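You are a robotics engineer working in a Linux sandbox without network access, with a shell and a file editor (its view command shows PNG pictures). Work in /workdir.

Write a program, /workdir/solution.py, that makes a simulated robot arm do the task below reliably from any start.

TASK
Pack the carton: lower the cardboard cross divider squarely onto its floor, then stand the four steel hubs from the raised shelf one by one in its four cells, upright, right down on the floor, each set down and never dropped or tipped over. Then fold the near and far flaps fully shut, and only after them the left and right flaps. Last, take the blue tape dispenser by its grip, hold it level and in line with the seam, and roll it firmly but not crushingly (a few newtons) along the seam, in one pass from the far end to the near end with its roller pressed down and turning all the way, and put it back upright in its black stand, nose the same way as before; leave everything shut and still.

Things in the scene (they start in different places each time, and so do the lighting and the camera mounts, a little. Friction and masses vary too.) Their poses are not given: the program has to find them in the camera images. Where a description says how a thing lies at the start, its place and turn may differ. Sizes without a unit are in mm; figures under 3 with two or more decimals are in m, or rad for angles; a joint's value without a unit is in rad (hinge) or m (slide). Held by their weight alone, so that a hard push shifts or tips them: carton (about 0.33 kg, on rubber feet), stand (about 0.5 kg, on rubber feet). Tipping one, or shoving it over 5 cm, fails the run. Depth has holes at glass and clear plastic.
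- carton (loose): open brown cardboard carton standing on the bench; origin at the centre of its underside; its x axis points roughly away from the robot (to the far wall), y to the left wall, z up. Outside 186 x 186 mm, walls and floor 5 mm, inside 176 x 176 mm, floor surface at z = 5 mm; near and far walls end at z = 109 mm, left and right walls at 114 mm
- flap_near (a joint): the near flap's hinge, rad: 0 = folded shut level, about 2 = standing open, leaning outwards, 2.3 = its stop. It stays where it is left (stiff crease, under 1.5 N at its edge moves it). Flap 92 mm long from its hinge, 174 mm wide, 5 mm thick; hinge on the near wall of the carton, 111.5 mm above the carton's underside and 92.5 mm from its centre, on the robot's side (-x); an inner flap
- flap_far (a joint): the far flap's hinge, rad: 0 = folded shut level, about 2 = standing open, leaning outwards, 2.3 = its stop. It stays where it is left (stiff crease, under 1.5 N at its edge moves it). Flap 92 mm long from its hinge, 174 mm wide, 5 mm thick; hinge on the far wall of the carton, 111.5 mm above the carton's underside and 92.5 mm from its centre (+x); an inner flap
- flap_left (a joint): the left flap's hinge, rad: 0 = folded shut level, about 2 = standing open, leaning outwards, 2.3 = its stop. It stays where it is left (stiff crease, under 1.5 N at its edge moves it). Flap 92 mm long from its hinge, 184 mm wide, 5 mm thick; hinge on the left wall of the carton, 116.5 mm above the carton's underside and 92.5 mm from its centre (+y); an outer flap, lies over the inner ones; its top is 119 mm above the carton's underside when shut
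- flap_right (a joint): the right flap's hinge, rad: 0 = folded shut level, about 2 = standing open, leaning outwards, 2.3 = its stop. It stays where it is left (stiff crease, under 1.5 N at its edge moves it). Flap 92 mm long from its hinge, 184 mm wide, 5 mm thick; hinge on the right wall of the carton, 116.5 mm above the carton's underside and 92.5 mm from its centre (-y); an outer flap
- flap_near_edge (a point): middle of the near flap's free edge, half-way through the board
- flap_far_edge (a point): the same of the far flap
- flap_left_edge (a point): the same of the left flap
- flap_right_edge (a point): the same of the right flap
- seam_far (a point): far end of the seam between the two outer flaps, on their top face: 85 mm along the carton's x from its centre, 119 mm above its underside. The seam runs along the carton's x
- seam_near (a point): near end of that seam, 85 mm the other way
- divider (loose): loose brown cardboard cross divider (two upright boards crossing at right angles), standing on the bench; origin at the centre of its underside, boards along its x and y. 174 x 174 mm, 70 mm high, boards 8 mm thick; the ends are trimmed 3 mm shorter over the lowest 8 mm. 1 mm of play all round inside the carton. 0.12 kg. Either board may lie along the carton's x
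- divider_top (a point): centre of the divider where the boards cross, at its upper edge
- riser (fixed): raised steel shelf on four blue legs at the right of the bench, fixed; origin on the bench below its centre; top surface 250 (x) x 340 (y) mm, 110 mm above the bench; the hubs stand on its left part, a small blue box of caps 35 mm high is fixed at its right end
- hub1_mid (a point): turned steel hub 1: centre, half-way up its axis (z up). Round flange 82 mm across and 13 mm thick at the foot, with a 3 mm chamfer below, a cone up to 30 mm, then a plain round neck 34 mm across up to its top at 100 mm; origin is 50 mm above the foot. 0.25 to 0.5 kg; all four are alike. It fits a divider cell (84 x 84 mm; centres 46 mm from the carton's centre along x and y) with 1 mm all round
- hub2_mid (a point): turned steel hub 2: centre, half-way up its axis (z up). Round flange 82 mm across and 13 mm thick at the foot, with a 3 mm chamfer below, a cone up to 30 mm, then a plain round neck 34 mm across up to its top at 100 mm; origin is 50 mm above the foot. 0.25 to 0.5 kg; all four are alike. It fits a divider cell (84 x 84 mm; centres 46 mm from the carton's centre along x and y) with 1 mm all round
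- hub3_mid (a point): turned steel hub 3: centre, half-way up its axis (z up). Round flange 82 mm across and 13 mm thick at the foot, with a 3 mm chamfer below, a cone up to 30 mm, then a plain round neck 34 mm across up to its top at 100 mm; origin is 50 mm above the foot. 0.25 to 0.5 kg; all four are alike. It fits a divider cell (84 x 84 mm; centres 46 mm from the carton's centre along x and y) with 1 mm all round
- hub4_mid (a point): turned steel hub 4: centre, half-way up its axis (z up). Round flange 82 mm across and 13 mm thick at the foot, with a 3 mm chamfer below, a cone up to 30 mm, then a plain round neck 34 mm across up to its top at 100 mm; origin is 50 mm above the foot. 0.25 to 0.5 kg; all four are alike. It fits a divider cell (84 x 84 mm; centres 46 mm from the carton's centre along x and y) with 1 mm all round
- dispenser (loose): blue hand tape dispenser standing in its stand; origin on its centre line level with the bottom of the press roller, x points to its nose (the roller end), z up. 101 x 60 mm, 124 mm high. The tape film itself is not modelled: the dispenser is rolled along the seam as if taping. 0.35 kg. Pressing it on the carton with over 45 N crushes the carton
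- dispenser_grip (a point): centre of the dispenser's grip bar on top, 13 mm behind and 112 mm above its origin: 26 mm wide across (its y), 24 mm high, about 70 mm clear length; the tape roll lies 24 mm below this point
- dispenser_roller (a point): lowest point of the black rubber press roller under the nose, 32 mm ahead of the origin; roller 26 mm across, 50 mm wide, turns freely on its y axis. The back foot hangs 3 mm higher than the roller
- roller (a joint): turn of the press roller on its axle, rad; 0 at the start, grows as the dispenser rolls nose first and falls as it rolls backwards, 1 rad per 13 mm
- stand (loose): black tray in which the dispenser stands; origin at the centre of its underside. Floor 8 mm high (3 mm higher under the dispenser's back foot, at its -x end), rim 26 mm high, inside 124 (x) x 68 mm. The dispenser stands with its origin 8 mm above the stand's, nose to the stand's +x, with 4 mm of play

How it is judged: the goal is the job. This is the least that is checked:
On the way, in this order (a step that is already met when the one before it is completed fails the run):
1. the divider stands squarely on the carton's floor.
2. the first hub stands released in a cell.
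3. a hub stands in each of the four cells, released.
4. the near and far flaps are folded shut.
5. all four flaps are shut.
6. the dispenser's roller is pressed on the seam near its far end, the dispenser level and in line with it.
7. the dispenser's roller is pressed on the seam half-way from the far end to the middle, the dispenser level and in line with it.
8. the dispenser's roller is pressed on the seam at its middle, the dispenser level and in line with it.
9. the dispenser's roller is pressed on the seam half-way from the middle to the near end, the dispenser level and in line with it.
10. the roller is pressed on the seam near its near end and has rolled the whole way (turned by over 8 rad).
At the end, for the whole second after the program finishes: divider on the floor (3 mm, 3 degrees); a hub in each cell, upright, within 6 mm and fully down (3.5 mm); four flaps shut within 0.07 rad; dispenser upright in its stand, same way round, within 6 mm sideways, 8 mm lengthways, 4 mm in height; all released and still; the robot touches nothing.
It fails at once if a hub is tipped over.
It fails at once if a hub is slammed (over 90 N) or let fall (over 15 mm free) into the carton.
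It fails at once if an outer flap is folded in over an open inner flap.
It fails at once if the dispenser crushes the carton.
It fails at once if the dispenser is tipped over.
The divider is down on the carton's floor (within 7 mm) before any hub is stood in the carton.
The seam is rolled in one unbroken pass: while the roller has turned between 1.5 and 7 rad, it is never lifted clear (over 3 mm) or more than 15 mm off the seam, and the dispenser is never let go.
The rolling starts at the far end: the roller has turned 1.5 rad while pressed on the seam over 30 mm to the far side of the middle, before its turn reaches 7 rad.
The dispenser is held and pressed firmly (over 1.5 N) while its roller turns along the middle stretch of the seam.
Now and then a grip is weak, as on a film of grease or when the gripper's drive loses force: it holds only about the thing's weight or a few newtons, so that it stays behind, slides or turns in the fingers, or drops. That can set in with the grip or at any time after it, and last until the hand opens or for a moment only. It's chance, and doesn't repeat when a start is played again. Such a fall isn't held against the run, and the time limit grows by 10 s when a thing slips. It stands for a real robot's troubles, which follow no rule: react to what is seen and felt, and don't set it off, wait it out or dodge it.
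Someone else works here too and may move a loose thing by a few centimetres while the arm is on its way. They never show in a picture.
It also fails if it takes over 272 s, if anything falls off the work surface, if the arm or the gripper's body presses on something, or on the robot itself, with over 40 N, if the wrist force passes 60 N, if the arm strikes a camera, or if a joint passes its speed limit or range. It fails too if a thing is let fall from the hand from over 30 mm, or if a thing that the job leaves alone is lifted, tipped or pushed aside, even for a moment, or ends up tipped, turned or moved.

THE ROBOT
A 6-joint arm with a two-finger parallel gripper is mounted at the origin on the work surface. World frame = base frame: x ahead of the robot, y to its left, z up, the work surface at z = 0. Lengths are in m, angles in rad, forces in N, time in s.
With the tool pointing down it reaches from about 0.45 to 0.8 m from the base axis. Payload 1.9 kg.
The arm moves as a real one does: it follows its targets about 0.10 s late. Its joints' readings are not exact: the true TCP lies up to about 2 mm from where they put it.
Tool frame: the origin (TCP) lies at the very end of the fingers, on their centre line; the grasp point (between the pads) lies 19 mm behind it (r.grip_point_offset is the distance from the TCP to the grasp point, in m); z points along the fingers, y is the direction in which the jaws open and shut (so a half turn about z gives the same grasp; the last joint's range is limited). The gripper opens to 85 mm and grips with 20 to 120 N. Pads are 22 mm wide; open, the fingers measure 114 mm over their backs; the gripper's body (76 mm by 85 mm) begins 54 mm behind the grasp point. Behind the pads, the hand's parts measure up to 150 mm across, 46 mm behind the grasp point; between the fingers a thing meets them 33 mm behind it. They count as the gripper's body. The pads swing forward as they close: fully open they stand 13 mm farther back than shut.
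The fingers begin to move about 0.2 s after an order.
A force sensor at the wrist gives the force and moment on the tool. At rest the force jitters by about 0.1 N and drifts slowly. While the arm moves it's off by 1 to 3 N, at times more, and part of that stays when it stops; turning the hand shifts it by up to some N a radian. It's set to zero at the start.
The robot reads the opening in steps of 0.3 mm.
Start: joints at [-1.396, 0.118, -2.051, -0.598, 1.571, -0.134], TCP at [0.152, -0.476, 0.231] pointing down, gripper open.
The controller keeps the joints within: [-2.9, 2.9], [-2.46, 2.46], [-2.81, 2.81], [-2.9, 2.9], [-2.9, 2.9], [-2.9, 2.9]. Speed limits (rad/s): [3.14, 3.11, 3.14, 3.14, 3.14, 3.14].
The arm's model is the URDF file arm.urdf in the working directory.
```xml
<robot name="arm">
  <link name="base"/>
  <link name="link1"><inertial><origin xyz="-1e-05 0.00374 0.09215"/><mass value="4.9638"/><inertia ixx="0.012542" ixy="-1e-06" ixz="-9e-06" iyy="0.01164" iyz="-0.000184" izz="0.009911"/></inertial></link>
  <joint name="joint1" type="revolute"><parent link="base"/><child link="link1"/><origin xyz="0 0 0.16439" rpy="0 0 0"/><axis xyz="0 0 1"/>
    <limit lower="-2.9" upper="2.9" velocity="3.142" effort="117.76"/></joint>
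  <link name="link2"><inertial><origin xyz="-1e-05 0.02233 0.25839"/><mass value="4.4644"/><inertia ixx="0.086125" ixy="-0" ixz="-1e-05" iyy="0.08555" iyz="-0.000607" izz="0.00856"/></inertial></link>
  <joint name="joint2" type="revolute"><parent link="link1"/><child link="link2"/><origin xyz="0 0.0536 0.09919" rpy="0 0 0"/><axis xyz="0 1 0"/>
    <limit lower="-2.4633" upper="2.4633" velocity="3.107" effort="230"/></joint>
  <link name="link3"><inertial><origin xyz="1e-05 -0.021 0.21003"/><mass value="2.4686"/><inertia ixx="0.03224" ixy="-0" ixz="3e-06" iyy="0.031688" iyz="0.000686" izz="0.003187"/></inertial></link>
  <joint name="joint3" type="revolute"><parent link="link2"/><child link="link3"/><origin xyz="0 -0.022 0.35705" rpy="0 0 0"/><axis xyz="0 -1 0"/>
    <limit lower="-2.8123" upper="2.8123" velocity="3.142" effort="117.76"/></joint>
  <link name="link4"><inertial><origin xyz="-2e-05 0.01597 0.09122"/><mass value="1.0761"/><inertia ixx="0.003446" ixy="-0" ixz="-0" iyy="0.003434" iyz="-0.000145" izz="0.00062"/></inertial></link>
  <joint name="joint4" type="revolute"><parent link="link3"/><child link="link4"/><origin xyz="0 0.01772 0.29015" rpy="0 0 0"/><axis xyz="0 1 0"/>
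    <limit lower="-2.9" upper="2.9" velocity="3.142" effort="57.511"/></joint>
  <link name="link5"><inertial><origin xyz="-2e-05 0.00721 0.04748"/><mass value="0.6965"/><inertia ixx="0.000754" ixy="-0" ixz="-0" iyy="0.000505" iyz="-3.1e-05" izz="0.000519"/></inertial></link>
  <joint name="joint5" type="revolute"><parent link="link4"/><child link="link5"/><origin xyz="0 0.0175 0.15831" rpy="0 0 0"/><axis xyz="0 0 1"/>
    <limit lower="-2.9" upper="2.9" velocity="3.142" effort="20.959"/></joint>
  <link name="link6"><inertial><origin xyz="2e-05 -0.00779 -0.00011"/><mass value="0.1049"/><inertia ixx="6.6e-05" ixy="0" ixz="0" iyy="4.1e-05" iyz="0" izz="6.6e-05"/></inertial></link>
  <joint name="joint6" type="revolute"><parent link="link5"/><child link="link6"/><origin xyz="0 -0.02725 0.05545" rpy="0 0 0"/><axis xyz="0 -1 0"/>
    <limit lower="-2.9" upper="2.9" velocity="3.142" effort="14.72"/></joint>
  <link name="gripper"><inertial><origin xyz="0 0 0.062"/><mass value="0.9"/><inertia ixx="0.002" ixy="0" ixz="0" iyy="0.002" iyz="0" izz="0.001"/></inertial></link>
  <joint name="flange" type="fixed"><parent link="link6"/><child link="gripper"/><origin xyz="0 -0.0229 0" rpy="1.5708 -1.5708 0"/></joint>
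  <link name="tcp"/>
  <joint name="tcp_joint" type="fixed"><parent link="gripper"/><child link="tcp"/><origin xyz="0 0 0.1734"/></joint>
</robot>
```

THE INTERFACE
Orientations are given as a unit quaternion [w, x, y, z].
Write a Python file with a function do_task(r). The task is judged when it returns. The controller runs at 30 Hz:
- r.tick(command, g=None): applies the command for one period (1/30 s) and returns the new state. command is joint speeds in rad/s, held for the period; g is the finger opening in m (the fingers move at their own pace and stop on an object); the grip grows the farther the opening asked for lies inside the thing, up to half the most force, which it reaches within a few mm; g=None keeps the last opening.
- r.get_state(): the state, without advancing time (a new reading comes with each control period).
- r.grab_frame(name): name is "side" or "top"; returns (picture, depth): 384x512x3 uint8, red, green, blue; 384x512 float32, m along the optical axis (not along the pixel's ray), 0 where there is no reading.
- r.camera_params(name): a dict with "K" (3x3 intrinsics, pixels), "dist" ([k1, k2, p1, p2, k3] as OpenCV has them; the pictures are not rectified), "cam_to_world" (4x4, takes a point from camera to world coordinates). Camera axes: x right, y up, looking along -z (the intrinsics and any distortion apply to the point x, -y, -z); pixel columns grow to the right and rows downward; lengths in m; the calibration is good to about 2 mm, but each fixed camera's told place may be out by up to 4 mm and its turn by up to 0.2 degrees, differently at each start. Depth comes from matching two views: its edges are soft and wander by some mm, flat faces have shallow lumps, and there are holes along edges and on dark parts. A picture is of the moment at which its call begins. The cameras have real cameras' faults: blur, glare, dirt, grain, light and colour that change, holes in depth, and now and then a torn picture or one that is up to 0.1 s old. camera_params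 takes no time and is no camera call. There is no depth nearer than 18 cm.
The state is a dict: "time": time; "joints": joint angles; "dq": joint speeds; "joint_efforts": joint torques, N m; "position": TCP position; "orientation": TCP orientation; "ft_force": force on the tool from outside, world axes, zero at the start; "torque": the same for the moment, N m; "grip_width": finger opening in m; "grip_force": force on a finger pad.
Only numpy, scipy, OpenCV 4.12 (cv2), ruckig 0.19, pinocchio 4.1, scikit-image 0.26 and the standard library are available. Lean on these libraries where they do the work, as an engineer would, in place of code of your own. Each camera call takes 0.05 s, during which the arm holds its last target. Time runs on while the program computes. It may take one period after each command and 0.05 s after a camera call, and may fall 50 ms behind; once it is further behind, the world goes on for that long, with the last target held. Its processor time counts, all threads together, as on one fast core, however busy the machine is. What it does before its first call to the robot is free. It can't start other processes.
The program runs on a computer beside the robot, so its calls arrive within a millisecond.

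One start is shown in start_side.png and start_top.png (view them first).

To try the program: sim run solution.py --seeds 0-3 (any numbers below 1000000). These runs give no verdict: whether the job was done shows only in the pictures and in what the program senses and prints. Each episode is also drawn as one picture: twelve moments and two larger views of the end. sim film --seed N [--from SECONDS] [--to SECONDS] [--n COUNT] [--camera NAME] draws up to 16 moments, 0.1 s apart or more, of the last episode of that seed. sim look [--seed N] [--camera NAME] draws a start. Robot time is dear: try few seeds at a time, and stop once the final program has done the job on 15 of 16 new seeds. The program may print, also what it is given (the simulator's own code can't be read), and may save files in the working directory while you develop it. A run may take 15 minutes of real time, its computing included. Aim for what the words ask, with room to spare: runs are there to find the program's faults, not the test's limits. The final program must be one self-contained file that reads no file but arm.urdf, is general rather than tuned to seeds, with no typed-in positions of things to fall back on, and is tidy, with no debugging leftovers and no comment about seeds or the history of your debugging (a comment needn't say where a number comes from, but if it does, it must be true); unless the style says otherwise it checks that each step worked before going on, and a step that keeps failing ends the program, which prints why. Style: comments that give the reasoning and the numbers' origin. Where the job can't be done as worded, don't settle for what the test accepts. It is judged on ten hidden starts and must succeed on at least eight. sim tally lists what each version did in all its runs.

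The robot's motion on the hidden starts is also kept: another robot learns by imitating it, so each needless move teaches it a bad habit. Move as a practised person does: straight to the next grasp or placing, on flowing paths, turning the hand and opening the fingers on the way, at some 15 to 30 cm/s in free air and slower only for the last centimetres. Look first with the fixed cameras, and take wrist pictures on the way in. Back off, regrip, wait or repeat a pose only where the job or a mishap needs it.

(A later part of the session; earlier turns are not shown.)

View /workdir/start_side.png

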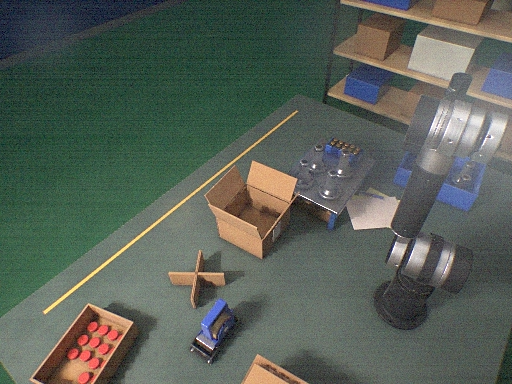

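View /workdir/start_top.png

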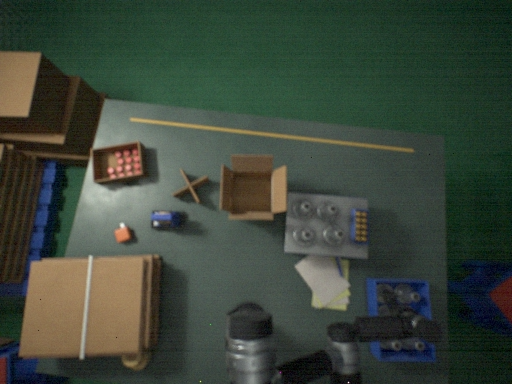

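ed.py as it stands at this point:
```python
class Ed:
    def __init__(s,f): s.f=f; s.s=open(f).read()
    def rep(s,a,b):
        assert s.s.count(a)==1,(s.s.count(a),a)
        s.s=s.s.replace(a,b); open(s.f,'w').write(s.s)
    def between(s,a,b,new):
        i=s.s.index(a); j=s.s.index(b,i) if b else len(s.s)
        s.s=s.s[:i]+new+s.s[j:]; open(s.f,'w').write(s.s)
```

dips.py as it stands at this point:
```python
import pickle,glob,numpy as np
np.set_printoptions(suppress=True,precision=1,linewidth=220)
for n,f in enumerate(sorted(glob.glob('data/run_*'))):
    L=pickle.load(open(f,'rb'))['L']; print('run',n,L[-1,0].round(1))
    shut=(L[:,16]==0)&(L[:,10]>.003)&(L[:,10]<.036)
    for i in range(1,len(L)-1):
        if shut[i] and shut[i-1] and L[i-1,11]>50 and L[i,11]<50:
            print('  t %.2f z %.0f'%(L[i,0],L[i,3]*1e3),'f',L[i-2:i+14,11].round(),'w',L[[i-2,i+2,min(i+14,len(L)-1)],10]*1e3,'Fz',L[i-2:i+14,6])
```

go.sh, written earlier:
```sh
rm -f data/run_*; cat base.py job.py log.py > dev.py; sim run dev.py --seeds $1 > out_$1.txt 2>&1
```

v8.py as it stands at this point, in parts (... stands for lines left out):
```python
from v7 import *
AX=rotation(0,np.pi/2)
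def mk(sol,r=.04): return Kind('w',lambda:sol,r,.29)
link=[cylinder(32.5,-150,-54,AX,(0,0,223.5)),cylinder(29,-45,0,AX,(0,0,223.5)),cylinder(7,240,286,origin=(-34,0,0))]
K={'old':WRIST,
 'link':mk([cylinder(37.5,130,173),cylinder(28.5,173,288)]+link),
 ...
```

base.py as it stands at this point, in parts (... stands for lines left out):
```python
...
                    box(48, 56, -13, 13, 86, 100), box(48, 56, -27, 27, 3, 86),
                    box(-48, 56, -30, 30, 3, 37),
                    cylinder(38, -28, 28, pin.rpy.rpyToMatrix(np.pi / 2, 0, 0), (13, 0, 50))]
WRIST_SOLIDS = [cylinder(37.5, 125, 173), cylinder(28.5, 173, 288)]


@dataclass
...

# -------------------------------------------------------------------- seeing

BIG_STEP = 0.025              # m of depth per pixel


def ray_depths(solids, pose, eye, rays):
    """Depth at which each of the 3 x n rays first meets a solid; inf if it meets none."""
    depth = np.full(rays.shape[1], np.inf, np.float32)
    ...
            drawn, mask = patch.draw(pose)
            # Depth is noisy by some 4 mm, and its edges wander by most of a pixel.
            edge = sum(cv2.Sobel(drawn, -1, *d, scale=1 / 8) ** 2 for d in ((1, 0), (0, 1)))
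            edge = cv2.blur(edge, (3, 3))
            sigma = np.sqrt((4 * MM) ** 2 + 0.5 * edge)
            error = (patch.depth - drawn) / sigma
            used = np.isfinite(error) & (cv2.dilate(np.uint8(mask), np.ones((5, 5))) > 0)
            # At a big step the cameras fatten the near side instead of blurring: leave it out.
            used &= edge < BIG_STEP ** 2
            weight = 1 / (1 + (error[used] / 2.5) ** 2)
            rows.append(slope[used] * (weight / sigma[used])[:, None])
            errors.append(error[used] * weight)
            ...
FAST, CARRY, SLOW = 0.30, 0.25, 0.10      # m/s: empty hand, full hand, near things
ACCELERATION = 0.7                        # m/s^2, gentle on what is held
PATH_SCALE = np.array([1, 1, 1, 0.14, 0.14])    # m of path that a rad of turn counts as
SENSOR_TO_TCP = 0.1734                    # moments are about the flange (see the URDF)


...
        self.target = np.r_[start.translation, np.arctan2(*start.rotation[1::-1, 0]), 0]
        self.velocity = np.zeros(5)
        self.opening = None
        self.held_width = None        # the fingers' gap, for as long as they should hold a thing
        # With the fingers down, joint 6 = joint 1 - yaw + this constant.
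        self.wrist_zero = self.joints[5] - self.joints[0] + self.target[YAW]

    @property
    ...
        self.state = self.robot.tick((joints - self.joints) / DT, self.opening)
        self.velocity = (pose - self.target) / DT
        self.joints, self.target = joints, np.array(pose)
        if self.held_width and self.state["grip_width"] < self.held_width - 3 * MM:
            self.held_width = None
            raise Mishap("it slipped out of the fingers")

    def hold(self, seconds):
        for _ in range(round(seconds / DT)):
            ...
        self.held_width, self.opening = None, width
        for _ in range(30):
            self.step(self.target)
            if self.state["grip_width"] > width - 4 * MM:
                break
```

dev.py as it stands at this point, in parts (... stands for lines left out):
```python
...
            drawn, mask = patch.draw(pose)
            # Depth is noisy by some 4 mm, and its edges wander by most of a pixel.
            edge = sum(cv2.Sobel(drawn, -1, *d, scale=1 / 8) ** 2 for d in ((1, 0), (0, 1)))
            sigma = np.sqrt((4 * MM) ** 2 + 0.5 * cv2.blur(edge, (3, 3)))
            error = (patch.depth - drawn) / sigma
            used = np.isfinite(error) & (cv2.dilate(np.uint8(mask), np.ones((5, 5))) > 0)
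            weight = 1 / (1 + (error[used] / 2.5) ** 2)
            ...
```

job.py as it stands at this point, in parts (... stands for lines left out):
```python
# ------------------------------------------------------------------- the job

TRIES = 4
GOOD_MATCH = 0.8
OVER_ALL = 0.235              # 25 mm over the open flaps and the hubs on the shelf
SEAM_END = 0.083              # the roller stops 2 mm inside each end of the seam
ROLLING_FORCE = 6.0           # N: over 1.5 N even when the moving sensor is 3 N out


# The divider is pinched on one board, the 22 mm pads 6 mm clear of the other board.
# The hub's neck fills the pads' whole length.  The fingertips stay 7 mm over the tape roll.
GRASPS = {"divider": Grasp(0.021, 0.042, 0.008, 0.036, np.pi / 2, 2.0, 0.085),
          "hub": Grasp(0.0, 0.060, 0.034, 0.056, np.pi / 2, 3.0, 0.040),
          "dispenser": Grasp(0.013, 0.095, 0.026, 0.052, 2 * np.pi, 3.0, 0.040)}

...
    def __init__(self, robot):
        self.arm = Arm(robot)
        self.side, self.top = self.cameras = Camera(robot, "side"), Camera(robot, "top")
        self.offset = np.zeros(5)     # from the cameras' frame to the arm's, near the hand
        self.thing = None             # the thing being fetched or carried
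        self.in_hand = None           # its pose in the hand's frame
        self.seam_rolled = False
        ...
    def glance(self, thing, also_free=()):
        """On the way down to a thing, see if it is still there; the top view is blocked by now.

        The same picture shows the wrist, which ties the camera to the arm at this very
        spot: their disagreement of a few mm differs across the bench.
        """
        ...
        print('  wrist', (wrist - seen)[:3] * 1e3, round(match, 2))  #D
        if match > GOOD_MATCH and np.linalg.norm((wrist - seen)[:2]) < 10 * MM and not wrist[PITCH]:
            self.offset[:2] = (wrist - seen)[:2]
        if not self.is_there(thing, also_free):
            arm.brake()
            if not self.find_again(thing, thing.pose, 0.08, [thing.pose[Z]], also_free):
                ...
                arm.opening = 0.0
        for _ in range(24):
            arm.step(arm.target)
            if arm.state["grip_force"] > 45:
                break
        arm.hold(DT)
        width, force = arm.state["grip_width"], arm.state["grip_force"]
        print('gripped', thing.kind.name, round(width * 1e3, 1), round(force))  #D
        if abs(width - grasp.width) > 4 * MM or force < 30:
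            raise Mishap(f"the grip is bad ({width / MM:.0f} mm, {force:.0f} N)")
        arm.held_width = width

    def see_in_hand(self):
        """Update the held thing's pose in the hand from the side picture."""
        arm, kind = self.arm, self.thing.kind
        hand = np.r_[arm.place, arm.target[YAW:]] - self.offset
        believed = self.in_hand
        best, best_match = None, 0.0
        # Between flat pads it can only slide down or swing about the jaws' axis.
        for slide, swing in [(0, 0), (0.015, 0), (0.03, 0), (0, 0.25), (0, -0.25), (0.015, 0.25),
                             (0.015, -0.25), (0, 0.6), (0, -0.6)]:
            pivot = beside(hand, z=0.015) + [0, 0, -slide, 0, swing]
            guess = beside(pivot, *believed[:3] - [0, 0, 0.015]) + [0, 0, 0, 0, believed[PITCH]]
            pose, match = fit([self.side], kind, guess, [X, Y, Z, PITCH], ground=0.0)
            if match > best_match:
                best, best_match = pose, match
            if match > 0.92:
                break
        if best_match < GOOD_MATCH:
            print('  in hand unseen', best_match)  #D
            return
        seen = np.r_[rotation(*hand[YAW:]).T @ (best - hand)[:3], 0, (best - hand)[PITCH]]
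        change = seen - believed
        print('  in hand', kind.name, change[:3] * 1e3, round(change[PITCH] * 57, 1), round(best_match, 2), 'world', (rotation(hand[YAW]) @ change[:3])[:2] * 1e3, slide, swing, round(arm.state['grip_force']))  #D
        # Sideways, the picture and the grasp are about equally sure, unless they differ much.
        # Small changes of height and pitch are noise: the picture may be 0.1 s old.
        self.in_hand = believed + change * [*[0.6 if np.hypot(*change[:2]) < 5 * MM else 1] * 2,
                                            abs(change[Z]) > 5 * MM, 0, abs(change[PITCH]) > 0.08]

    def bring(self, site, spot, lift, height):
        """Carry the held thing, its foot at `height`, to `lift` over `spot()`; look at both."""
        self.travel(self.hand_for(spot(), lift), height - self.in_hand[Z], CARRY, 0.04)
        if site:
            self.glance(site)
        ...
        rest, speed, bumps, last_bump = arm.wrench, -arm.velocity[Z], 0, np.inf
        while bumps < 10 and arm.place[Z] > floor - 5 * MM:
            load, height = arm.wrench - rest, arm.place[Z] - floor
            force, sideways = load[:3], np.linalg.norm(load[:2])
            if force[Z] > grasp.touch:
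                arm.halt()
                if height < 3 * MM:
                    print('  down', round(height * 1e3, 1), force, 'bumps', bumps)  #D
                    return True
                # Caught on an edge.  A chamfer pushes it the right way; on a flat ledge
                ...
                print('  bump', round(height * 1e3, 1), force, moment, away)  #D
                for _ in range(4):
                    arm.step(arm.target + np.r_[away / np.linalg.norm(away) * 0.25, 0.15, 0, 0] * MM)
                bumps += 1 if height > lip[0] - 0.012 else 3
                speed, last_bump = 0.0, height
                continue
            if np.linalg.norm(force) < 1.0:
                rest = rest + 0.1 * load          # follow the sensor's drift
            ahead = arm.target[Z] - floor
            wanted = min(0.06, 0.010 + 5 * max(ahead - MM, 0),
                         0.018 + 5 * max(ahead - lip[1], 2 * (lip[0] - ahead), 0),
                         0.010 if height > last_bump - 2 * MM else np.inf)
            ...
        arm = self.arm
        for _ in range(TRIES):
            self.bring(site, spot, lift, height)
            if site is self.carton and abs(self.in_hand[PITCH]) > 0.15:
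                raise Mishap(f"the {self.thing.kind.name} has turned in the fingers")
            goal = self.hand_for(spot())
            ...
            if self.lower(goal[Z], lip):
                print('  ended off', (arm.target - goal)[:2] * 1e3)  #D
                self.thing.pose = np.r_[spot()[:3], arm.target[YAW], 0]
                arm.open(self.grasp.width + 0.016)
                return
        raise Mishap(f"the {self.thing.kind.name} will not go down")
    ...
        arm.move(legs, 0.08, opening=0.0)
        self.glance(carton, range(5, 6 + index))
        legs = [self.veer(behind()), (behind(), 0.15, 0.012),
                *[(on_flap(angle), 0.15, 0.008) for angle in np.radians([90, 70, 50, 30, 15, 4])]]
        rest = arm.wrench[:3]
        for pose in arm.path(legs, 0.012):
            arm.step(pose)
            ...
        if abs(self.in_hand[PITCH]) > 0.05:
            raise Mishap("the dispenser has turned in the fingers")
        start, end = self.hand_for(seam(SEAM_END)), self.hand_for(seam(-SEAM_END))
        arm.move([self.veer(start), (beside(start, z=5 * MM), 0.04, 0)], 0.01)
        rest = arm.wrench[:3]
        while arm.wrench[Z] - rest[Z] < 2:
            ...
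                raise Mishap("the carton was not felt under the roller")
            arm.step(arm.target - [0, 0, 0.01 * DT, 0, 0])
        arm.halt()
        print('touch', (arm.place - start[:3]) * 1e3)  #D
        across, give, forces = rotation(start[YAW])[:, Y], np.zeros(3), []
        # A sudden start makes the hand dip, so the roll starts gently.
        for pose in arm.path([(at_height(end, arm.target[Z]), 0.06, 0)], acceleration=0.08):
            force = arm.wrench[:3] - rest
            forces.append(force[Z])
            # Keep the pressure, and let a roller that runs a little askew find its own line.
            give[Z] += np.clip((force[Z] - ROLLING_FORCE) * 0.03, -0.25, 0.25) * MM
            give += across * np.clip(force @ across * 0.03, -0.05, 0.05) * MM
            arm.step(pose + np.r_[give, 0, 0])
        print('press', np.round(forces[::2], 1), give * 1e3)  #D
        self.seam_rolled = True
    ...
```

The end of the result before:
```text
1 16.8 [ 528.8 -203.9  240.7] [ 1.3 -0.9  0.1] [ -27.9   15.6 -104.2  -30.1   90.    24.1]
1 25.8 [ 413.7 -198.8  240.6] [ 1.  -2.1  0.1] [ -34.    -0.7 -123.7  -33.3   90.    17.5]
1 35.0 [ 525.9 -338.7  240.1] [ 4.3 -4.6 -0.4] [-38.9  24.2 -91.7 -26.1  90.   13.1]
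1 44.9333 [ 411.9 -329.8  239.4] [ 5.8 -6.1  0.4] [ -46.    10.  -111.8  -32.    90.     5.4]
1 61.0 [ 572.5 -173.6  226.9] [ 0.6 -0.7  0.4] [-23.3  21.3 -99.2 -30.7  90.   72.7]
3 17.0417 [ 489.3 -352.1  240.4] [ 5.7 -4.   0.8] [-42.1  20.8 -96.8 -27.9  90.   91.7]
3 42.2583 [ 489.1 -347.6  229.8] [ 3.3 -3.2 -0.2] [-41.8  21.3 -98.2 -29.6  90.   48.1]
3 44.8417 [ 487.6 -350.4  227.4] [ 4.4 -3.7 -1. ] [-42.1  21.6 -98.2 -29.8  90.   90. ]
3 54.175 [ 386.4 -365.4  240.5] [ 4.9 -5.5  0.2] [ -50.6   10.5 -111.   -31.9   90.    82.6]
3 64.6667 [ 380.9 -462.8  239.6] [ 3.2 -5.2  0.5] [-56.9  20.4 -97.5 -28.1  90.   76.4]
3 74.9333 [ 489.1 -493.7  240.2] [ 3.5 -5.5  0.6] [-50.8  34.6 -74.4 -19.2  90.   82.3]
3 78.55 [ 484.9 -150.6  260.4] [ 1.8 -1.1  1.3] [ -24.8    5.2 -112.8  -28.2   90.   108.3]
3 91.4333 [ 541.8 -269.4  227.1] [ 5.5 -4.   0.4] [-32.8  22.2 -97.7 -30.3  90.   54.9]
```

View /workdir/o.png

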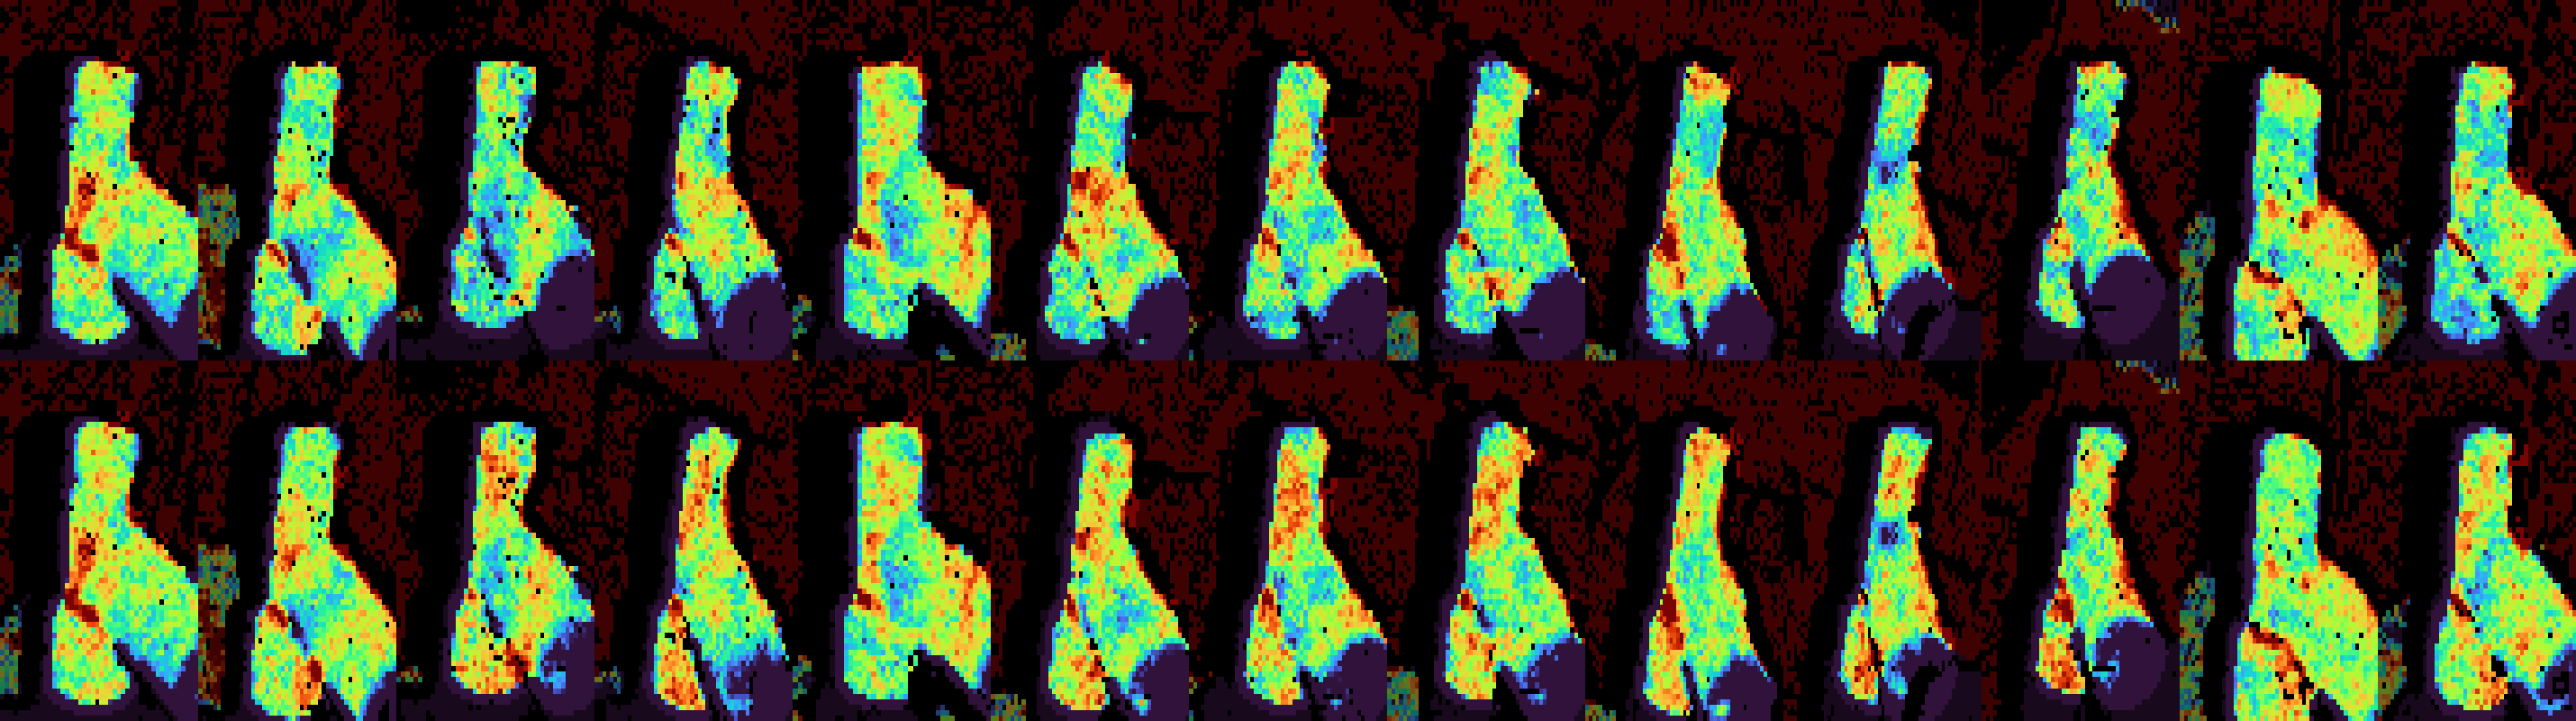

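```bash
cd /workdir; sed -i 's/cylinder(32.5,-150/cylinder(32.5,-300/' v8.py; for b in 1 .025; do OMP_NUM_THREADS=1 python3 v8.py $b | tail -10; done
```

```text
link
   [-1.3  2.   1.5 98.4] [-0.6  1.3  2.1 97.6] [ 0.8 -0.3  2.6 90.7] sd [0.7 0.4 0.5] [0.7 0.7 0.8]
   [-1.5  1.9  0.8 98.8] [-0.7  1.8  1.3 98.2] [ 0.3  0.2  1.9 83.8] sd [0.5 0.4 0.5] [0.1 0.  0.4]
   [-0.7 -1.   1.2 97.5] [ 0.1 -1.1  1.8 97.5] [ 1.1 -2.5  2.9 86.9] sd [0.4 0.3 0.4] [0.5 0.7 0.4]
   [-1.4 -2.9  0.5 98.3] [-1.1 -3.8  1.6 98.5] [ 0.2 -5.   2.3 86.2] sd [0.8 0.5 0.5] [0.6 0.8 0.5]
det
   [-1.1  2.   1.5 98.7] [-0.4  1.3  2.  98.6] [ 0.9 -0.4  2.6 91. ] sd [0.6 0.4 0.5] [0.8 0.7 0.7]
   [-1.4  2.   0.8 99. ] [-0.5  1.8  1.2 98.8] [ 0.4  0.   1.9 83.8] sd [0.5 0.4 0.4] [0.2 0.1 0.4]
   [-0.5 -0.9  1.2 98.2] [ 0.2 -1.1  1.6 98.6] [ 1.2 -2.5  2.9 87. ] sd [0.4 0.4 0.4] [0.5 0.7 0.4]
   [-1.2 -2.8  0.4 98.6] [-0.9 -3.9  1.5 99.3] [ 0.3 -5.1  2.2 86.3] sd [0.8 0.5 0.5] [0.6 0.8 0.5]
link
   [-0.6  3.1  1.  98.7] [ 0.4  2.2  1.2 98. ] [ 2.8 -0.3  1.8 90.9] sd [0.9 0.5 0.5] [1.3 1.1 0.9]
   [-0.8  3.1  0.4 98.9] [ 0.2  2.6  0.5 98.4] [ 1.4  0.3  1.4 84.4] sd [0.7 0.5 0.5] [0.5 0.2 0.3]
   [-0.3 -0.2  0.7 97.9] [ 1.3 -0.1  1.  97.8] [ 2.3 -1.7  2.  87.3] sd [0.3 0.5 0.6] [0.4 0.4 0.4]
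   [-1.4 -2.3  0.  98.5] [-0.2 -3.2  0.8 98.7] [ 1.9 -4.9  1.5 86.6] sd [1.1 0.5 0.6] [1.2 0.8 0.6]
det
   [-0.5  3.1  1.  99.1] [ 0.6  2.1  1.2 98.8] [ 2.8 -0.4  1.8 91.2] sd [1.  0.5 0.5] [1.3 1.1 0.8]
   [-0.7  3.2  0.4 99. ] [ 0.2  2.5  0.5 99.1] [ 1.4  0.2  1.4 84.4] sd [0.7 0.5 0.5] [0.5 0.2 0.3]
   [-0.2 -0.1  0.7 98.5] [ 1.3 -0.1  0.9 99. ] [ 2.2 -1.7  2.1 87.3] sd [0.3 0.5 0.6] [0.3 0.3 0.4]
   [-1.2 -2.2 -0.1 98.8] [-0.  -3.3  0.8 99.4] [ 1.9 -5.   1.6 86.7] sd [1.1 0.5 0.6] [1.2 0.8 0.6]
```

```bash
cd /workdir; python3 - <<'E'
from ed import Ed
b=Ed('base.py'); j=Ed('job.py')
b.rep('''            edge = cv2.blur(edge, (3, 3))
            sigma = np.sqrt((4 * MM) ** 2 + 0.5 * edge)
''','''            sigma = np.sqrt((4 * MM) ** 2 + 0.5 * cv2.blur(edge, (3, 3)))
''')
b.between('            # At a big step','            weight = 1','')
b.between('BIG_STEP = 0.025','def ray_depths','')
b.rep('''WRIST_SOLIDS = [cylinder(37.5, 125, 173), cylinder(28.5, 173, 288)]
''','''# The wrist stands over the TCP, with its link reaching back along -x.
WRIST_SOLIDS = [cylinder(37.5, 130, 173), cylinder(28.5, 173, 288),
                cylinder(7, 240, 286, origin=(-34, 0, 0)),
                cylinder(29, -45, 0, rotation(0, np.pi / 2), (0, 0, 223.5)),
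                cylinder(32.5, -300, -54, rotation(0, np.pi / 2), (0, 0, 223.5))]
''')
b.rep('''        if self.held_width and self.state["grip_width"] < self.held_width - 3 * MM:
            self.held_width = None
            raise Mishap("it slipped out of the fingers")
''','''        if self.held_width:
            self.faltered |= self.state["grip_force"] < FIRM_GRIP
            if self.state["grip_width"] < self.held_width - 3 * MM:
                self.held_width = None
                raise Mishap("it slipped out of the fingers")
''')
b.rep('''hold a thing
''','''hold a thing
        self.faltered = False         # this grip has been weak, so the thing may have shifted
''')
b.rep('''SENSOR_TO_TCP =''','''FIRM_GRIP = 50.0                          # N; a sound grip reads about 60
SENSOR_TO_TCP =''')
b.rep('''            if self.state["grip_width"] > width - 4 * MM:''','''            if self.state["grip_width"] > width - 2 * MM:''')
j.rep('''        self.offset = np.zeros(5)     # from the cameras' frame to the arm's, near the hand
''','''        self.sightings = []           # of the wrist: the arm's (x, y) less the camera's
        self.offset = np.zeros(5)     # their mean, which takes a seen pose to the arm's frame
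''')
j.between('        The same picture shows the wrist','        if not self.is_there(thing, also_free)','''        The same picture shows the wrist, which ties the camera's frame to the arm's.
        """
        arm = self.arm
        self.side.look()
        wrist = np.r_[arm.place, arm.joints[0], 0.0]
        seen, match = fit([self.side], WRIST, wrist - self.offset, [X, Y, Z], ground=0.0)
        print('  wrist', (wrist - seen)[:3] * 1e3, round(match, 2))  #D
        if match > CLEAN_MATCH and not arm.target[PITCH]:
            self.sightings.append((wrist - seen)[:2])
            self.offset[:2] = np.mean(self.sightings, axis=0)
''')
j.rep('GOOD_MATCH = 0.8\n','GOOD_MATCH = 0.8              # a thing that is not there matches by 0.6 at most\nCLEAN_MATCH = 0.94\n')
j.rep('Grasp(0.0, 0.060,','Grasp(0.0, 0.072,')
j.rep("# The hub's neck fills the pads' whole length.  The fingertips stay 7 mm over the tape roll.",
"# A hub is held by the top 28 mm of its neck: any lower and the fingers' backs would meet\n# the carton's walls.  On the dispenser the fingertips stay 7 mm over the tape roll.")
j.rep('arm.open(self.grasp.width + 0.016)','arm.open(self.grasp.width + 0.008)')
j.rep('if arm.state["grip_force"] > 45:','if arm.state["grip_force"] > FIRM_GRIP:')
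j.rep('or force < 30:','or force < FIRM_GRIP:')
j.rep('arm.held_width = width','arm.held_width, arm.faltered = width, False')
j.between('    def see_in_hand','    def bring','''    def see_in_hand(self):
        """Update the held thing's pose in the hand from the side picture."""
        arm, kind, believed = self.arm, self.thing.kind, self.in_hand
        hand = np.r_[arm.place, arm.target[YAW:]] - self.offset
        # Between flat pads it can only slide down, or swing about the jaws' axis.
        pads, results = np.array([0, 0, 0.015]), []
        for slide, swing in [(0, 0), (0.015, 0), (0, 0.25), (0, -0.25), (0.015, 0.25),
                             (0.015, -0.25), (0, 0.6), (0, -0.6), (0.01, 0.9), (0.01, -0.9)]:
            pivot = beside(hand, *pads) + [0, 0, -slide, 0, swing]
            guess = beside(pivot, *believed[:3] - pads) + [0, 0, 0, 0, believed[PITCH]]
            results.append(fit([self.side], kind, guess, [X, Y, Z, PITCH], ground=0.0))
            if results[-1][1] > 0.9:
                break
        pose, match = max(results, key=lambda result: result[1])
        if match < GOOD_MATCH:
            print('  in hand unseen', match)  #D
            return
        pitch = hand[PITCH] + believed[PITCH]
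        print('  pitch', round((pose[PITCH] - pitch) * 57, 1), len(results), 'faltered', arm.faltered)  #D
        if abs(pose[PITCH] - pitch) < 0.08:       # within the noise: fit again without it
            pose, _ = fit([self.side], kind, np.r_[pose[:PITCH], pitch], [X, Y, Z], 0.0, rounds=1)
        seen = np.r_[rotation(*hand[YAW:]).T @ (pose - hand)[:3], 0, (pose - hand)[PITCH]]
        change = seen - believed
        print('  in hand', kind.name, change[:3] * 1e3, round(change[PITCH] * 57, 1), round(match, 2), 'world', (rotation(hand[YAW]) @ change[:3])[:2] * 1e3, round(arm.state['grip_force']))  #D
        if np.linalg.norm(change[:3]) < 5 * MM and not change[PITCH]:
            # Nothing has plainly moved, and picture and grasp are about equally sure.
            change *= [0.5, 0.5, arm.faltered, 0, 0]
        self.in_hand = believed + change

''')
j.rep('''                if height < 3 * MM:
''','''                if height < 6 * MM or arm.faltered and past_lip:
''')
j.rep('''            force, sideways = load[:3], np.linalg.norm(load[:2])
''','''            force, sideways = load[:3], np.linalg.norm(load[:2])
            past_lip = height < lip[0] - 0.012
''')
j.rep("bumps += 1 if height > lip[0] - 0.012 else 3","bumps += 3 if past_lip else 1")
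j.rep('''wanted = min(0.06, 0.010 + 5 * max(ahead - MM, 0),''','''wanted = min(0.025 if arm.faltered else 0.06, 0.010 + 4 * max(ahead - MM, 0),''')
j.between("            # Keep the pressure,","            give += across","""            # Keep the pressure, slower to ease off than to press, since that dip passes;
            # and let a roller that runs a little askew find its own line.
            excess = force[Z] - ROLLING_FORCE
            give[Z] += np.clip(excess * (0.04 if excess < 0 or excess > 10 else 0.012), -0.3, 0.5) * MM
""")
j.rep("arm.step(pose + np.r_[give, 0, 0])","arm.step(pose + np.r_[give, 0, 0] + [0, 0, 0.06 * MM * excess, 0, 0])")
j.rep("""        print('touch',""","""        self.in_hand[Z] -= arm.place[Z] - start[Z]        # now known by touch
        print('touch',""")
j.rep("""(beside(start, z=5 * MM), 0.04, 0)], 0.01)""","""(beside(start, z=6 * MM), 0.04, 0)], 0.01)""")
j.rep("""for angle in np.radians([90, 70, 50, 30, 15, 4])]]""","""for angle in np.radians([90, 70, 50, 30, 15, 4])
                  if angle < carton.pose[5 + index] + 0.4]]""")
j.rep("""            if site is self.carton and abs(self.in_hand[PITCH]) > 0.15:""","""            if site is self.carton and abs(self.in_hand[PITCH]) > 0.15:""")
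E
time sh go.sh 5-12; cat > sm.sh <<'E'
grep -E "^seed|peaks|Mishap|Stopped|moved|bump|not down|unseen|faltered True|press|touch|Error|File|in hand|down" $1 | grep -v drawn | cut -c1-330
E
sh sm.sh out_5-12.txt; python3 dips.py
```

```text
seed 5: ran (78.98 s, 0.27 s of it while the program computed)
  peaks (forces smoothed over 0.04 s; joint_speed as a share of its limit): {'wrist_N': 17.42, 'joint_speed': 0.49}
    7.7   in hand divider [-0.86  0.52  2.36] 0.0 0.98 world [-0.83  0.57] 58
    11.3   down -0.0 [-5.05  0.34  8.9 ] bumps 0
    16.9   in hand hub [0.17 1.56 0.02] 0.0 1.0 world [1.28 0.91] 60
    20.1   down 0.3 [-0.16 -1.36  3.21] bumps 0
    25.7   in hand hub [ 0.5  -0.33 -0.66] 0.0 1.0 world [ 0.09 -0.59] 60
    28.8   down 0.6 [-1.17 -1.67  4.18] bumps 0
    34.8   in hand hub [-0.7  -1.22 -0.62] 0.0 0.99 world [-1.38 -0.29] 60
    37.9   down 0.6 [-2.05 -0.15  5.22] bumps 0
    43.6   in hand hub [-1.62  0.89 -0.24] 0.0 0.99 world [-0.41  1.8 ] 60
    46.7   down 0.4 [-1.7  -1.64  4.59] bumps 0
    68.1   in hand dispenser [ 5.37 -0.73  3.89] 0.0 0.92 world [ 5.33 -1.01] 62
    69.0 touch [ 0.52 -0.14  3.06]
    72.5 press [ 3.8  4.   3.9  6.9 11.6  8.8  8.9  9.   8.6  8.4  8.5  7.5  5.9  5.6  4.7  4.6  4.3  4.9  5.2  5.3  4.6  5.   5.   5.2  5.2  6.3  5.5  5.3  6.3  6.8  7.   6.5  6.8  6.8  6.9  7.   6.8  7.3  6.5
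    75.1   in hand dispenser [-5.34 -0.29  0.54] 0.0 0.93 world [-1.03  5.25] 62
    76.7   down 1.0 [-1.49 -0.68  4.28] bumps 0
seed 6: ran (82.97 s, 0.28 s of it while the program computed)
  peaks (forces smoothed over 0.04 s; joint_speed as a share of its limit): {'wrist_N': 18.58, 'joint_speed': 0.44}
    8.4   in hand divider [-0.87 -2.73  0.47] 0.0 0.98 world [-2.7   0.97] 58
    12.1   down -0.1 [-8.84 -0.14 12.53] bumps 0
    18.5   in hand hub [-1.06 -1.51  0.33] 0.0 0.95 world [-0.24  1.83] 61
    21.6   down 0.8 [-0.69 -0.08  4.94] bumps 0
    28.2   in hand hub [ 1.25  0.07 -1.06] 0.0 0.95 world [-0.87 -0.9 ] 61
    31.2   down 1.3 [-0.05  1.17  3.92] bumps 0
    38.0   in hand hub [ 1.17 -0.38  0.03] 0.0 0.94 world [-1.12 -0.51] 60
    41.1   down 1.0 [-0.04  0.11  3.76] bumps 0
    47.8   in hand hub [-1.82 -0.39 -0.47] 0.0 0.98 world [1.06 1.52] 60
    50.8   down 0.7 [-0.9  -0.28  5.3 ] bumps 0
    72.0   in hand dispenser [0.64 0.53 1.7 ] 0.0 0.94 world [0.66 0.51] 60
    73.2 touch [ 0.51 -0.01 -0.36]
    76.7 press [ 4.3  4.1  4.1  7.8 11.8  9.2  9.3  9.3  8.5  8.8  8.5  7.3  6.1  5.4  4.3  5.   3.8  4.   4.2  5.3  4.1  5.   5.4  5.4  5.3  6.   6.8  7.4  7.2  7.   6.4  6.5  6.8  7.2  6.5  6.6  6.4  5.8  6.7
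    79.0   in hand dispenser [-0.58  0.12  0.8 ] 0.0 0.92 world [0.05 0.59] 60
    80.7   down 0.4 [-2.22 -1.07  6.04] bumps 0
seed 7: ran (82.48 s, 0.29 s of it while the program computed)
  peaks (forces smoothed over 0.04 s; joint_speed as a share of its limit): {'wrist_N': 17.76, 'joint_speed': 0.49}
    8.2   in hand divider [-0.92 -0.76  0.87] 0.0 0.97 world [-0.69  0.97] 58
    11.9   down -0.1 [-7.19 -0.56 11.35] bumps 0
    18.5   in hand hub [-0.34 -1.14  0.83] 0.0 0.95 world [-0.48  1.09] 60
    21.6   down 0.5 [-0.91  0.07  4.85] bumps 0
    28.5   in hand hub [ 0.16 -2.17  0.54] 0.0 0.95 world [-1.54  1.54] 60
    31.6   down 0.7 [-0.63 -0.09  4.84] bumps 0
    38.6   in hand hub [2.83 0.36 0.47] 0.0 0.96 world [-1.9  -2.13] 60
    41.7   down 0.4 [-0.97  0.33  4.37] bumps 0
    48.7   in hand hub [ 2.05 -0.18  0.52] 0.0 0.97 world [-1.66 -1.21] 61
    51.8   down 0.5 [-2.17 -0.07  7.18] bumps 0
    71.8   in hand dispenser [2.05 1.24 2.51] 0.0 0.92 world [2.14 1.08] 62
    73.0 touch [ 0.49 -0.02 -0.7 ]
    76.6 press [ 4.   4.2  4.2  7.7 12.   9.1  9.1  9.6 10.   8.8  7.1  7.4  6.4  5.7  5.4  4.6  4.   4.2  3.6  3.5  4.8  4.6  5.3  5.8  5.6  6.2  6.   6.8  7.2  6.   6.8  6.6  6.6  7.3  7.6  6.7  6.5  6.7  7.
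    78.5   in hand dispenser [ 0.96 -1.21  2.26] 0.0 0.93 world [-1.16 -1.01] 62
    80.2   down 0.4 [-1.08 -0.32  3.75] bumps 0
seed 8: ran (88.64 s, 0.29 s of it while the program computed)
  peaks (forces smoothed over 0.04 s; joint_speed as a share of its limit): {'wrist_N': 18.35, 'joint_speed': 0.45}; upsets: ['divider was moved 16 mm at 4.1 s']
    4.5 The divider has been moved.
    8.7   in hand divider [-0.   -0.52  0.25] 0.0 0.98 world [-0.52 -0.03] 58
    10.0   bump 101.1 [ 0.41 -0.18  2.69] [-0.04  0.18 -0.01] [2.54 0.28]
    10.2   bump 100.4 [0.25 0.37 6.2 ] [-0.31  0.07  0.01] [1.05 4.03]
    10.3   bump 100.5 [-0.27 -2.61  4.11] [-0.18  0.11 -0.08] [ 1.05 -0.55]
    11.2   bump 96.0 [0.14 0.53 2.17] [-0.02 -0.12  0.03] [-1.25  0.77]
    11.4   bump 95.5 [ 0.95 -0.38  2.57] [ 0.07 -0.15  0.05] [-0.83 -1.23]
    14.1   down 0.4 [-3.55  1.15  7.38] bumps 5
    20.3   in hand hub [-2.42 -0.05  0.91] 0.0 0.96 world [1.54 1.87] 60
    21.9   bump 66.9 [-0.26  1.1   4.97] [-0.08  0.21 -0.04] [5.11 3.12]
    24.1   down 0.4 [-0.87  0.01  4.7 ] bumps 1
    30.5   in hand hub [-0.13 -1.54  0.77] 0.0 0.95 world [-1.08  1.1 ] 61
    32.1   bump 67.4 [-3.66  0.75  7.83] [-0.21 -0.28 -0.01] [-10.75   6.07]
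    32.2   bump 67.5 [-3.04  0.07  6.92] [-0.24 -0.28 -0.05] [-10.08   5.98]
    34.4   down 1.1 [-1.88 -0.36  6.17] bumps 2
    41.1   in hand hub [-0.67 -2.1   0.66] 0.0 0.96 world [-1.17  1.87] 60
    44.2   down 0.3 [-0.01 -0.08  3.08] bumps 0
    50.6   pitch -0.9 1 faltered True
    50.6   in hand hub [ 0.04 -0.44 -6.19] 0.0 0.95 world [-0.36  0.25] 63
    52.2   bump 66.7 [-1.36 -0.9   4.46] [0.26 0.03 0.05] [-0.58 -7.41]
    55.7   down 0.2 [-1.43 -1.05  4.78] bumps 1
    77.4   in hand dispenser [ 0.52 -0.02  2.35] 0.0 0.92 world [0.52 0.02] 61
    78.6 touch [ 0.51 -0.04 -0.33]
    82.1 press [ 4.4  4.5  4.4  8.  12.3  9.7  9.5  9.8  9.   8.4  8.3  7.   5.4  4.6  4.8  4.3  3.7  4.   4.7  3.9  4.5  4.9  6.   6.   6.1  6.2  6.   6.9  6.9  6.7  6.5  6.8  6.8  7.5  6.7  6.9  7.5  7.1  6.4
    84.7   in hand dispenser [-0.2  -0.02  1.26] 0.0 0.91 world [-0.01  0.2 ] 61
    86.4   down 0.4 [-1.77 -1.36  5.71] bumps 0
seed 9: ran (89.43 s, 0.29 s of it while the program computed)
  peaks (forces smoothed over 0.04 s; joint_speed as a share of its limit): {'wrist_N': 40.25, 'joint_speed': 0.46}; upsets: ['divider was moved 22 mm at 4.2 s']
    4.6 The divider has been moved.
    9.0   in hand divider [-0.01 -1.11 -1.7 ] 0.0 0.99 world [-1.11 -0.07] 58
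    12.7   down -0.2 [-4.77  0.31  7.35] bumps 0
    16.5 Mishap in place_hub: it slipped out of the fingers.
    21.4   in hand hub [-2.05  1.26 -1.45] 0.0 0.99 world [-0.74  2.29] 60
    24.5   down 0.7 [-0.43 -1.45  4.23] bumps 0
    30.5   in hand hub [ 0.75 -0.55 -1.59] 0.0 1.0 world [ 0.21 -0.91] 60
    33.5   down 1.3 [-3.33 -1.08  6.55] bumps 0
    39.6   in hand hub [-1.68  0.52 -1.89] 0.0 1.0 world [-0.95  1.47] 60
    42.7   down 0.6 [-0.78 -1.39  4.67] bumps 0
    48.8   in hand hub [-0.84 -0.43 -1.05] 0.0 1.0 world [-0.92  0.21] 60
    51.9   down 0.9 [-2.21 -0.78  5.28] bumps 0
    54.5 Mishap in fold: the flap is blocked.
    72.3 Mishap in tape: it slipped out of the fingers.
    78.2   in hand dispenser [0.81 0.96 1.38] 0.0 0.93 world [0.72 1.03] 60
    79.3 touch [ 0.41 -0.05 -0.14]
    82.8 press [ 3.7  4.   3.9  7.7 12.   9.2  9.2  8.9  7.5  6.6  6.3  5.4  5.2  4.7  4.3  4.1  4.1  4.4  5.1  5.5  5.6  5.1  5.8  6.1  7.   6.9  6.3  7.3  7.4  5.7  6.1  6.7  6.4  6.8  6.   6.8  7.   6.6  6.6
    85.5   in hand dispenser [-0.08 -0.68 -0.66] 0.0 0.91 world [-0.68 -0.05] 60
    87.2   down 0.4 [-1.55 -1.37  5.45] bumps 0
seed 10: ran (83.22 s, 0.3 s of it while the program computed)
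  peaks (forces smoothed over 0.04 s; joint_speed as a share of its limit): {'wrist_N': 17.55, 'joint_speed': 0.43}
    8.7   in hand divider [-0.98 -1.74 -0.07] 0.0 0.98 world [-1.64  1.15] 58
    12.2   down 0.8 [-3.8  -0.04  7.25] bumps 0
    18.7   in hand hub [-1.33 -1.4  -0.47] 0.0 0.95 world [0.15 1.93] 61
    21.8   down 0.4 [-0.64  0.06  3.86] bumps 0
    28.4   in hand hub [ 1.41 -0.59 -0.73] 0.0 0.94 world [-1.47 -0.43] 60
    31.5   down 0.7 [-0.65 -0.    4.83] bumps 0
    38.4   in hand hub [ 0.19 -3.16  0.94] 0.0 0.97 world [-2.15  2.32] 61
    41.5   down 0.3 [ 0.59 -0.04  3.37] bumps 0
    48.2   in hand hub [ 0.46 -0.69 -0.76] 0.0 0.97 world [-0.79  0.25] 61
    49.8   bump 67.2 [-1.22 -0.66  3.33] [ 0.07 -0.09  0.03] [-3.46 -2.33]
    49.9   bump 66.7 [-0.57  0.52  3.35] [ 0.07 -0.01  0.04] [-0.84 -1.27]
    52.2   down 0.3 [-0.17  0.2   4.74] bumps 2
    72.5   in hand dispenser [2.61 0.92 3.32] 0.0 0.94 world [2.69 0.66] 62
    73.7 touch [ 0.5  -0.05 -0.7 ]
    77.2 press [ 3.7  3.9  3.8  7.7 11.9  9.6  9.5  9.3  8.4  8.3  7.1  6.4  6.1  5.1  4.5  4.3  4.2  4.5  4.5  4.7  4.9  5.4  5.1  5.6  5.6  5.9  5.8  6.7  7.   6.5  6.8  7.   6.6  6.9  6.4  7.3  6.7  5.8  6.7
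    79.3   in hand dispenser [0.63 0.41 1.01] 0.0 0.94 world [ 0.55 -0.52] 62
    81.0   down 0.4 [-0.5  -0.73  3.22] bumps 0
seed 11: ran (80.71 s, 0.29 s of it while the program computed)
  peaks (forces smoothed over 0.04 s; joint_speed as a share of its limit): {'wrist_N': 18.42, 'joint_speed': 0.49}
    8.0   in hand divider [-0.31 -2.75 -0.14] 0.0 0.98 world [-2.68  0.67] 58
    9.6   bump 97.3 [-2.13 -0.01  2.65] [-0.03 -0.29 -0.02] [-5.55  0.35]
    9.7   bump 96.9 [-2.32  0.34  3.62] [-0.05 -0.29 -0.01] [-5.76  0.95]
    12.4   down 1.8 [-5.5   0.55  8.71] bumps 2
    17.9   in hand hub [ 1.25 -1.49  4.48] 0.0 0.95 world [-1.9   0.43] 60
    21.0   down 0.3 [0.23 0.25 3.76] bumps 0
    26.8   in hand hub [ 2.19 -2.24 -1.7 ] 0.0 0.94 world [-3.1   0.45] 60
    28.4   bump 67.3 [-4.94  0.76  8.89] [ 0.   -0.29  0.  ] [-12.26   0.68]
    28.5   bump 67.4 [-4.09  0.93  5.91] [-0.04 -0.14  0.  ] [-7.6   2.02]
    30.8   down 0.6 [-0.63  0.02  4.65] bumps 2
    36.7   in hand hub [ 1.14 -1.03  1.  ] 0.0 0.95 world [-1.53  0.14] 61
    39.9   down 0.3 [ 0.21 -0.15  3.15] bumps 0
    45.7   in hand hub [-0.94 -0.46 -1.13] 0.0 0.96 world [0.47 0.94] 60
    48.8   down 0.4 [-1.97  0.21  7.19] bumps 0
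    69.6   in hand dispenser [2.48 0.54 3.07] 0.0 0.92 world [2.53 0.21] 63
    70.8 touch [ 0.48 -0.13 -0.76]
    74.4 press [ 4.4  4.7  4.6  7.3 11.8  8.7  8.3  8.2  6.8  6.7  5.9  5.2  4.7  4.8  4.7  3.4  3.5  4.7  5.   5.   5.6  6.2  5.9  6.2  6.   6.8  6.7  6.9  6.3  6.5  6.8  7.   6.6  6.6  6.8  6.3  6.6  6.3  6.1
    76.8   in hand dispenser [-0.76  0.02  2.89] 0.0 0.92 world [-0.07  0.76] 63
    78.4   down 0.4 [-1.22 -0.04  3.61] bumps 0
seed 12: ran (82.48 s, 0.28 s of it while the program computed)
  peaks (forces smoothed over 0.04 s; joint_speed as a share of its limit): {'wrist_N': 35.98, 'joint_speed': 0.42}
    8.5   in hand divider [-0.75 -2.65 -2.84] 0.0 0.99 world [-2.57  0.97] 58
    12.1   down 1.6 [-5.67 -0.24  9.67] bumps 0
    18.0   in hand hub [-0.15 -1.94  0.66] 0.0 0.98 world [-1.14  1.58] 61
    21.1   down 0.7 [-0.01  0.16  3.39] bumps 0
    27.2   in hand hub [ 0.57 -1.08 -0.81] 0.0 0.96 world [-1.13  0.46] 60
    30.2   down 1.0 [-0.68  0.21  4.68] bumps 0
    36.7   in hand hub [-0.94 -0.35  0.84] 0.0 0.96 world [0.49 0.87] 61
    39.8   down 0.4 [-0.82 -0.07  4.25] bumps 0
    46.2   in hand hub [-2.   -2.17 -0.18] 0.0 0.95 world [0.11 2.95] 60
    49.3   down 0.5 [-0.32 -0.39  3.95] bumps 0
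    52.0 Mishap in fold: the flap is blocked.
    71.8   pitch -0.9 1 faltered True
    71.8   in hand dispenser [ 1.94 -0.15  2.85] 0.0 0.94 world [ 1.92 -0.3 ] 66
    72.7 touch [ 0.67 -0.08  4.15]
    76.2 press [ 4.7  4.7  4.6  7.  11.2  9.4  8.5  9.2  9.1  8.7  7.7  7.3  7.6  6.   4.9  4.4  4.8  4.2  4.   4.6  4.2  4.7  5.   5.7  6.2  5.9  6.2  6.2  6.3  6.5  6.8  6.3  6.7  6.6  6.5  6.3  6.6  6.5  6.8
    78.6   pitch 1.2 1 faltered True
    78.6   in hand dispenser [-1.07 -1.08  0.98] 0.0 0.92 world [-1.08  1.07] 66
    80.2   down 1.7 [-1.28  0.65  4.74] bumps 0
run 0 77.7
run 1 81.2
run 2 81.7
run 3 87.3
  t 48.44 z 206 f [61. 61. 29. 22. 57. 63. 63. 63. 63. 63. 63. 63. 63. 63. 63. 63.] w [32.3 32.  32. ] Fz [-3.1 -2.3 -2.4 -1.9 -3.7 -0.4 -1.8 -2.4 -3.  -2.8 -2.3 -1.6 -1.  -1.3 -2.1 -2. ]
run 4 81.9
run 5 79.4
run 6 81.2
  t 69.88 z 247 f [61. 61. 41. 33. 30. 66. 66. 66. 66. 66. 66. 66. 66. 66. 66. 66.] w [25.  25.6 25. ] Fz [-1.8 -2.4 -2.7 -2.2 -2.6 -3.3 -3.8 -2.5 -2.8 -2.7 -3.9 -3.7 -3.  -3.2 -3.6 -3.6]
run 7 88.1
  t 16.27 z 183 f [60. 60. 26. 19. 16. 14. 10.  6.  0.  0.  0.  0.  0.  0.  0.  0.] w [32.3 33.4  0. ] Fz [-1.4 -4.6 -3.2 -2.7 -2.6 -2.3 -1.5 -1.5 -1.  -0.7 -1.2 -0.1  0.2  1.1  0.7  1.2]
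  t 72.03 z 105 f [62. 62. 45. 18. 15. 12. 10.  7.  0.  0.  0.  0.  0.  0.  0.  0.] w [25.  25.8  0. ] Fz [-3.3 -4.7 -6.4 -4.  -2.4 -1.6 -1.2 -1.6 -1.3 -0.7 -1.2 -1.1  0.2  0.9  1.   0.8]

real	3m35.235s
user	0m0.036s
sys	0m0.017s
```

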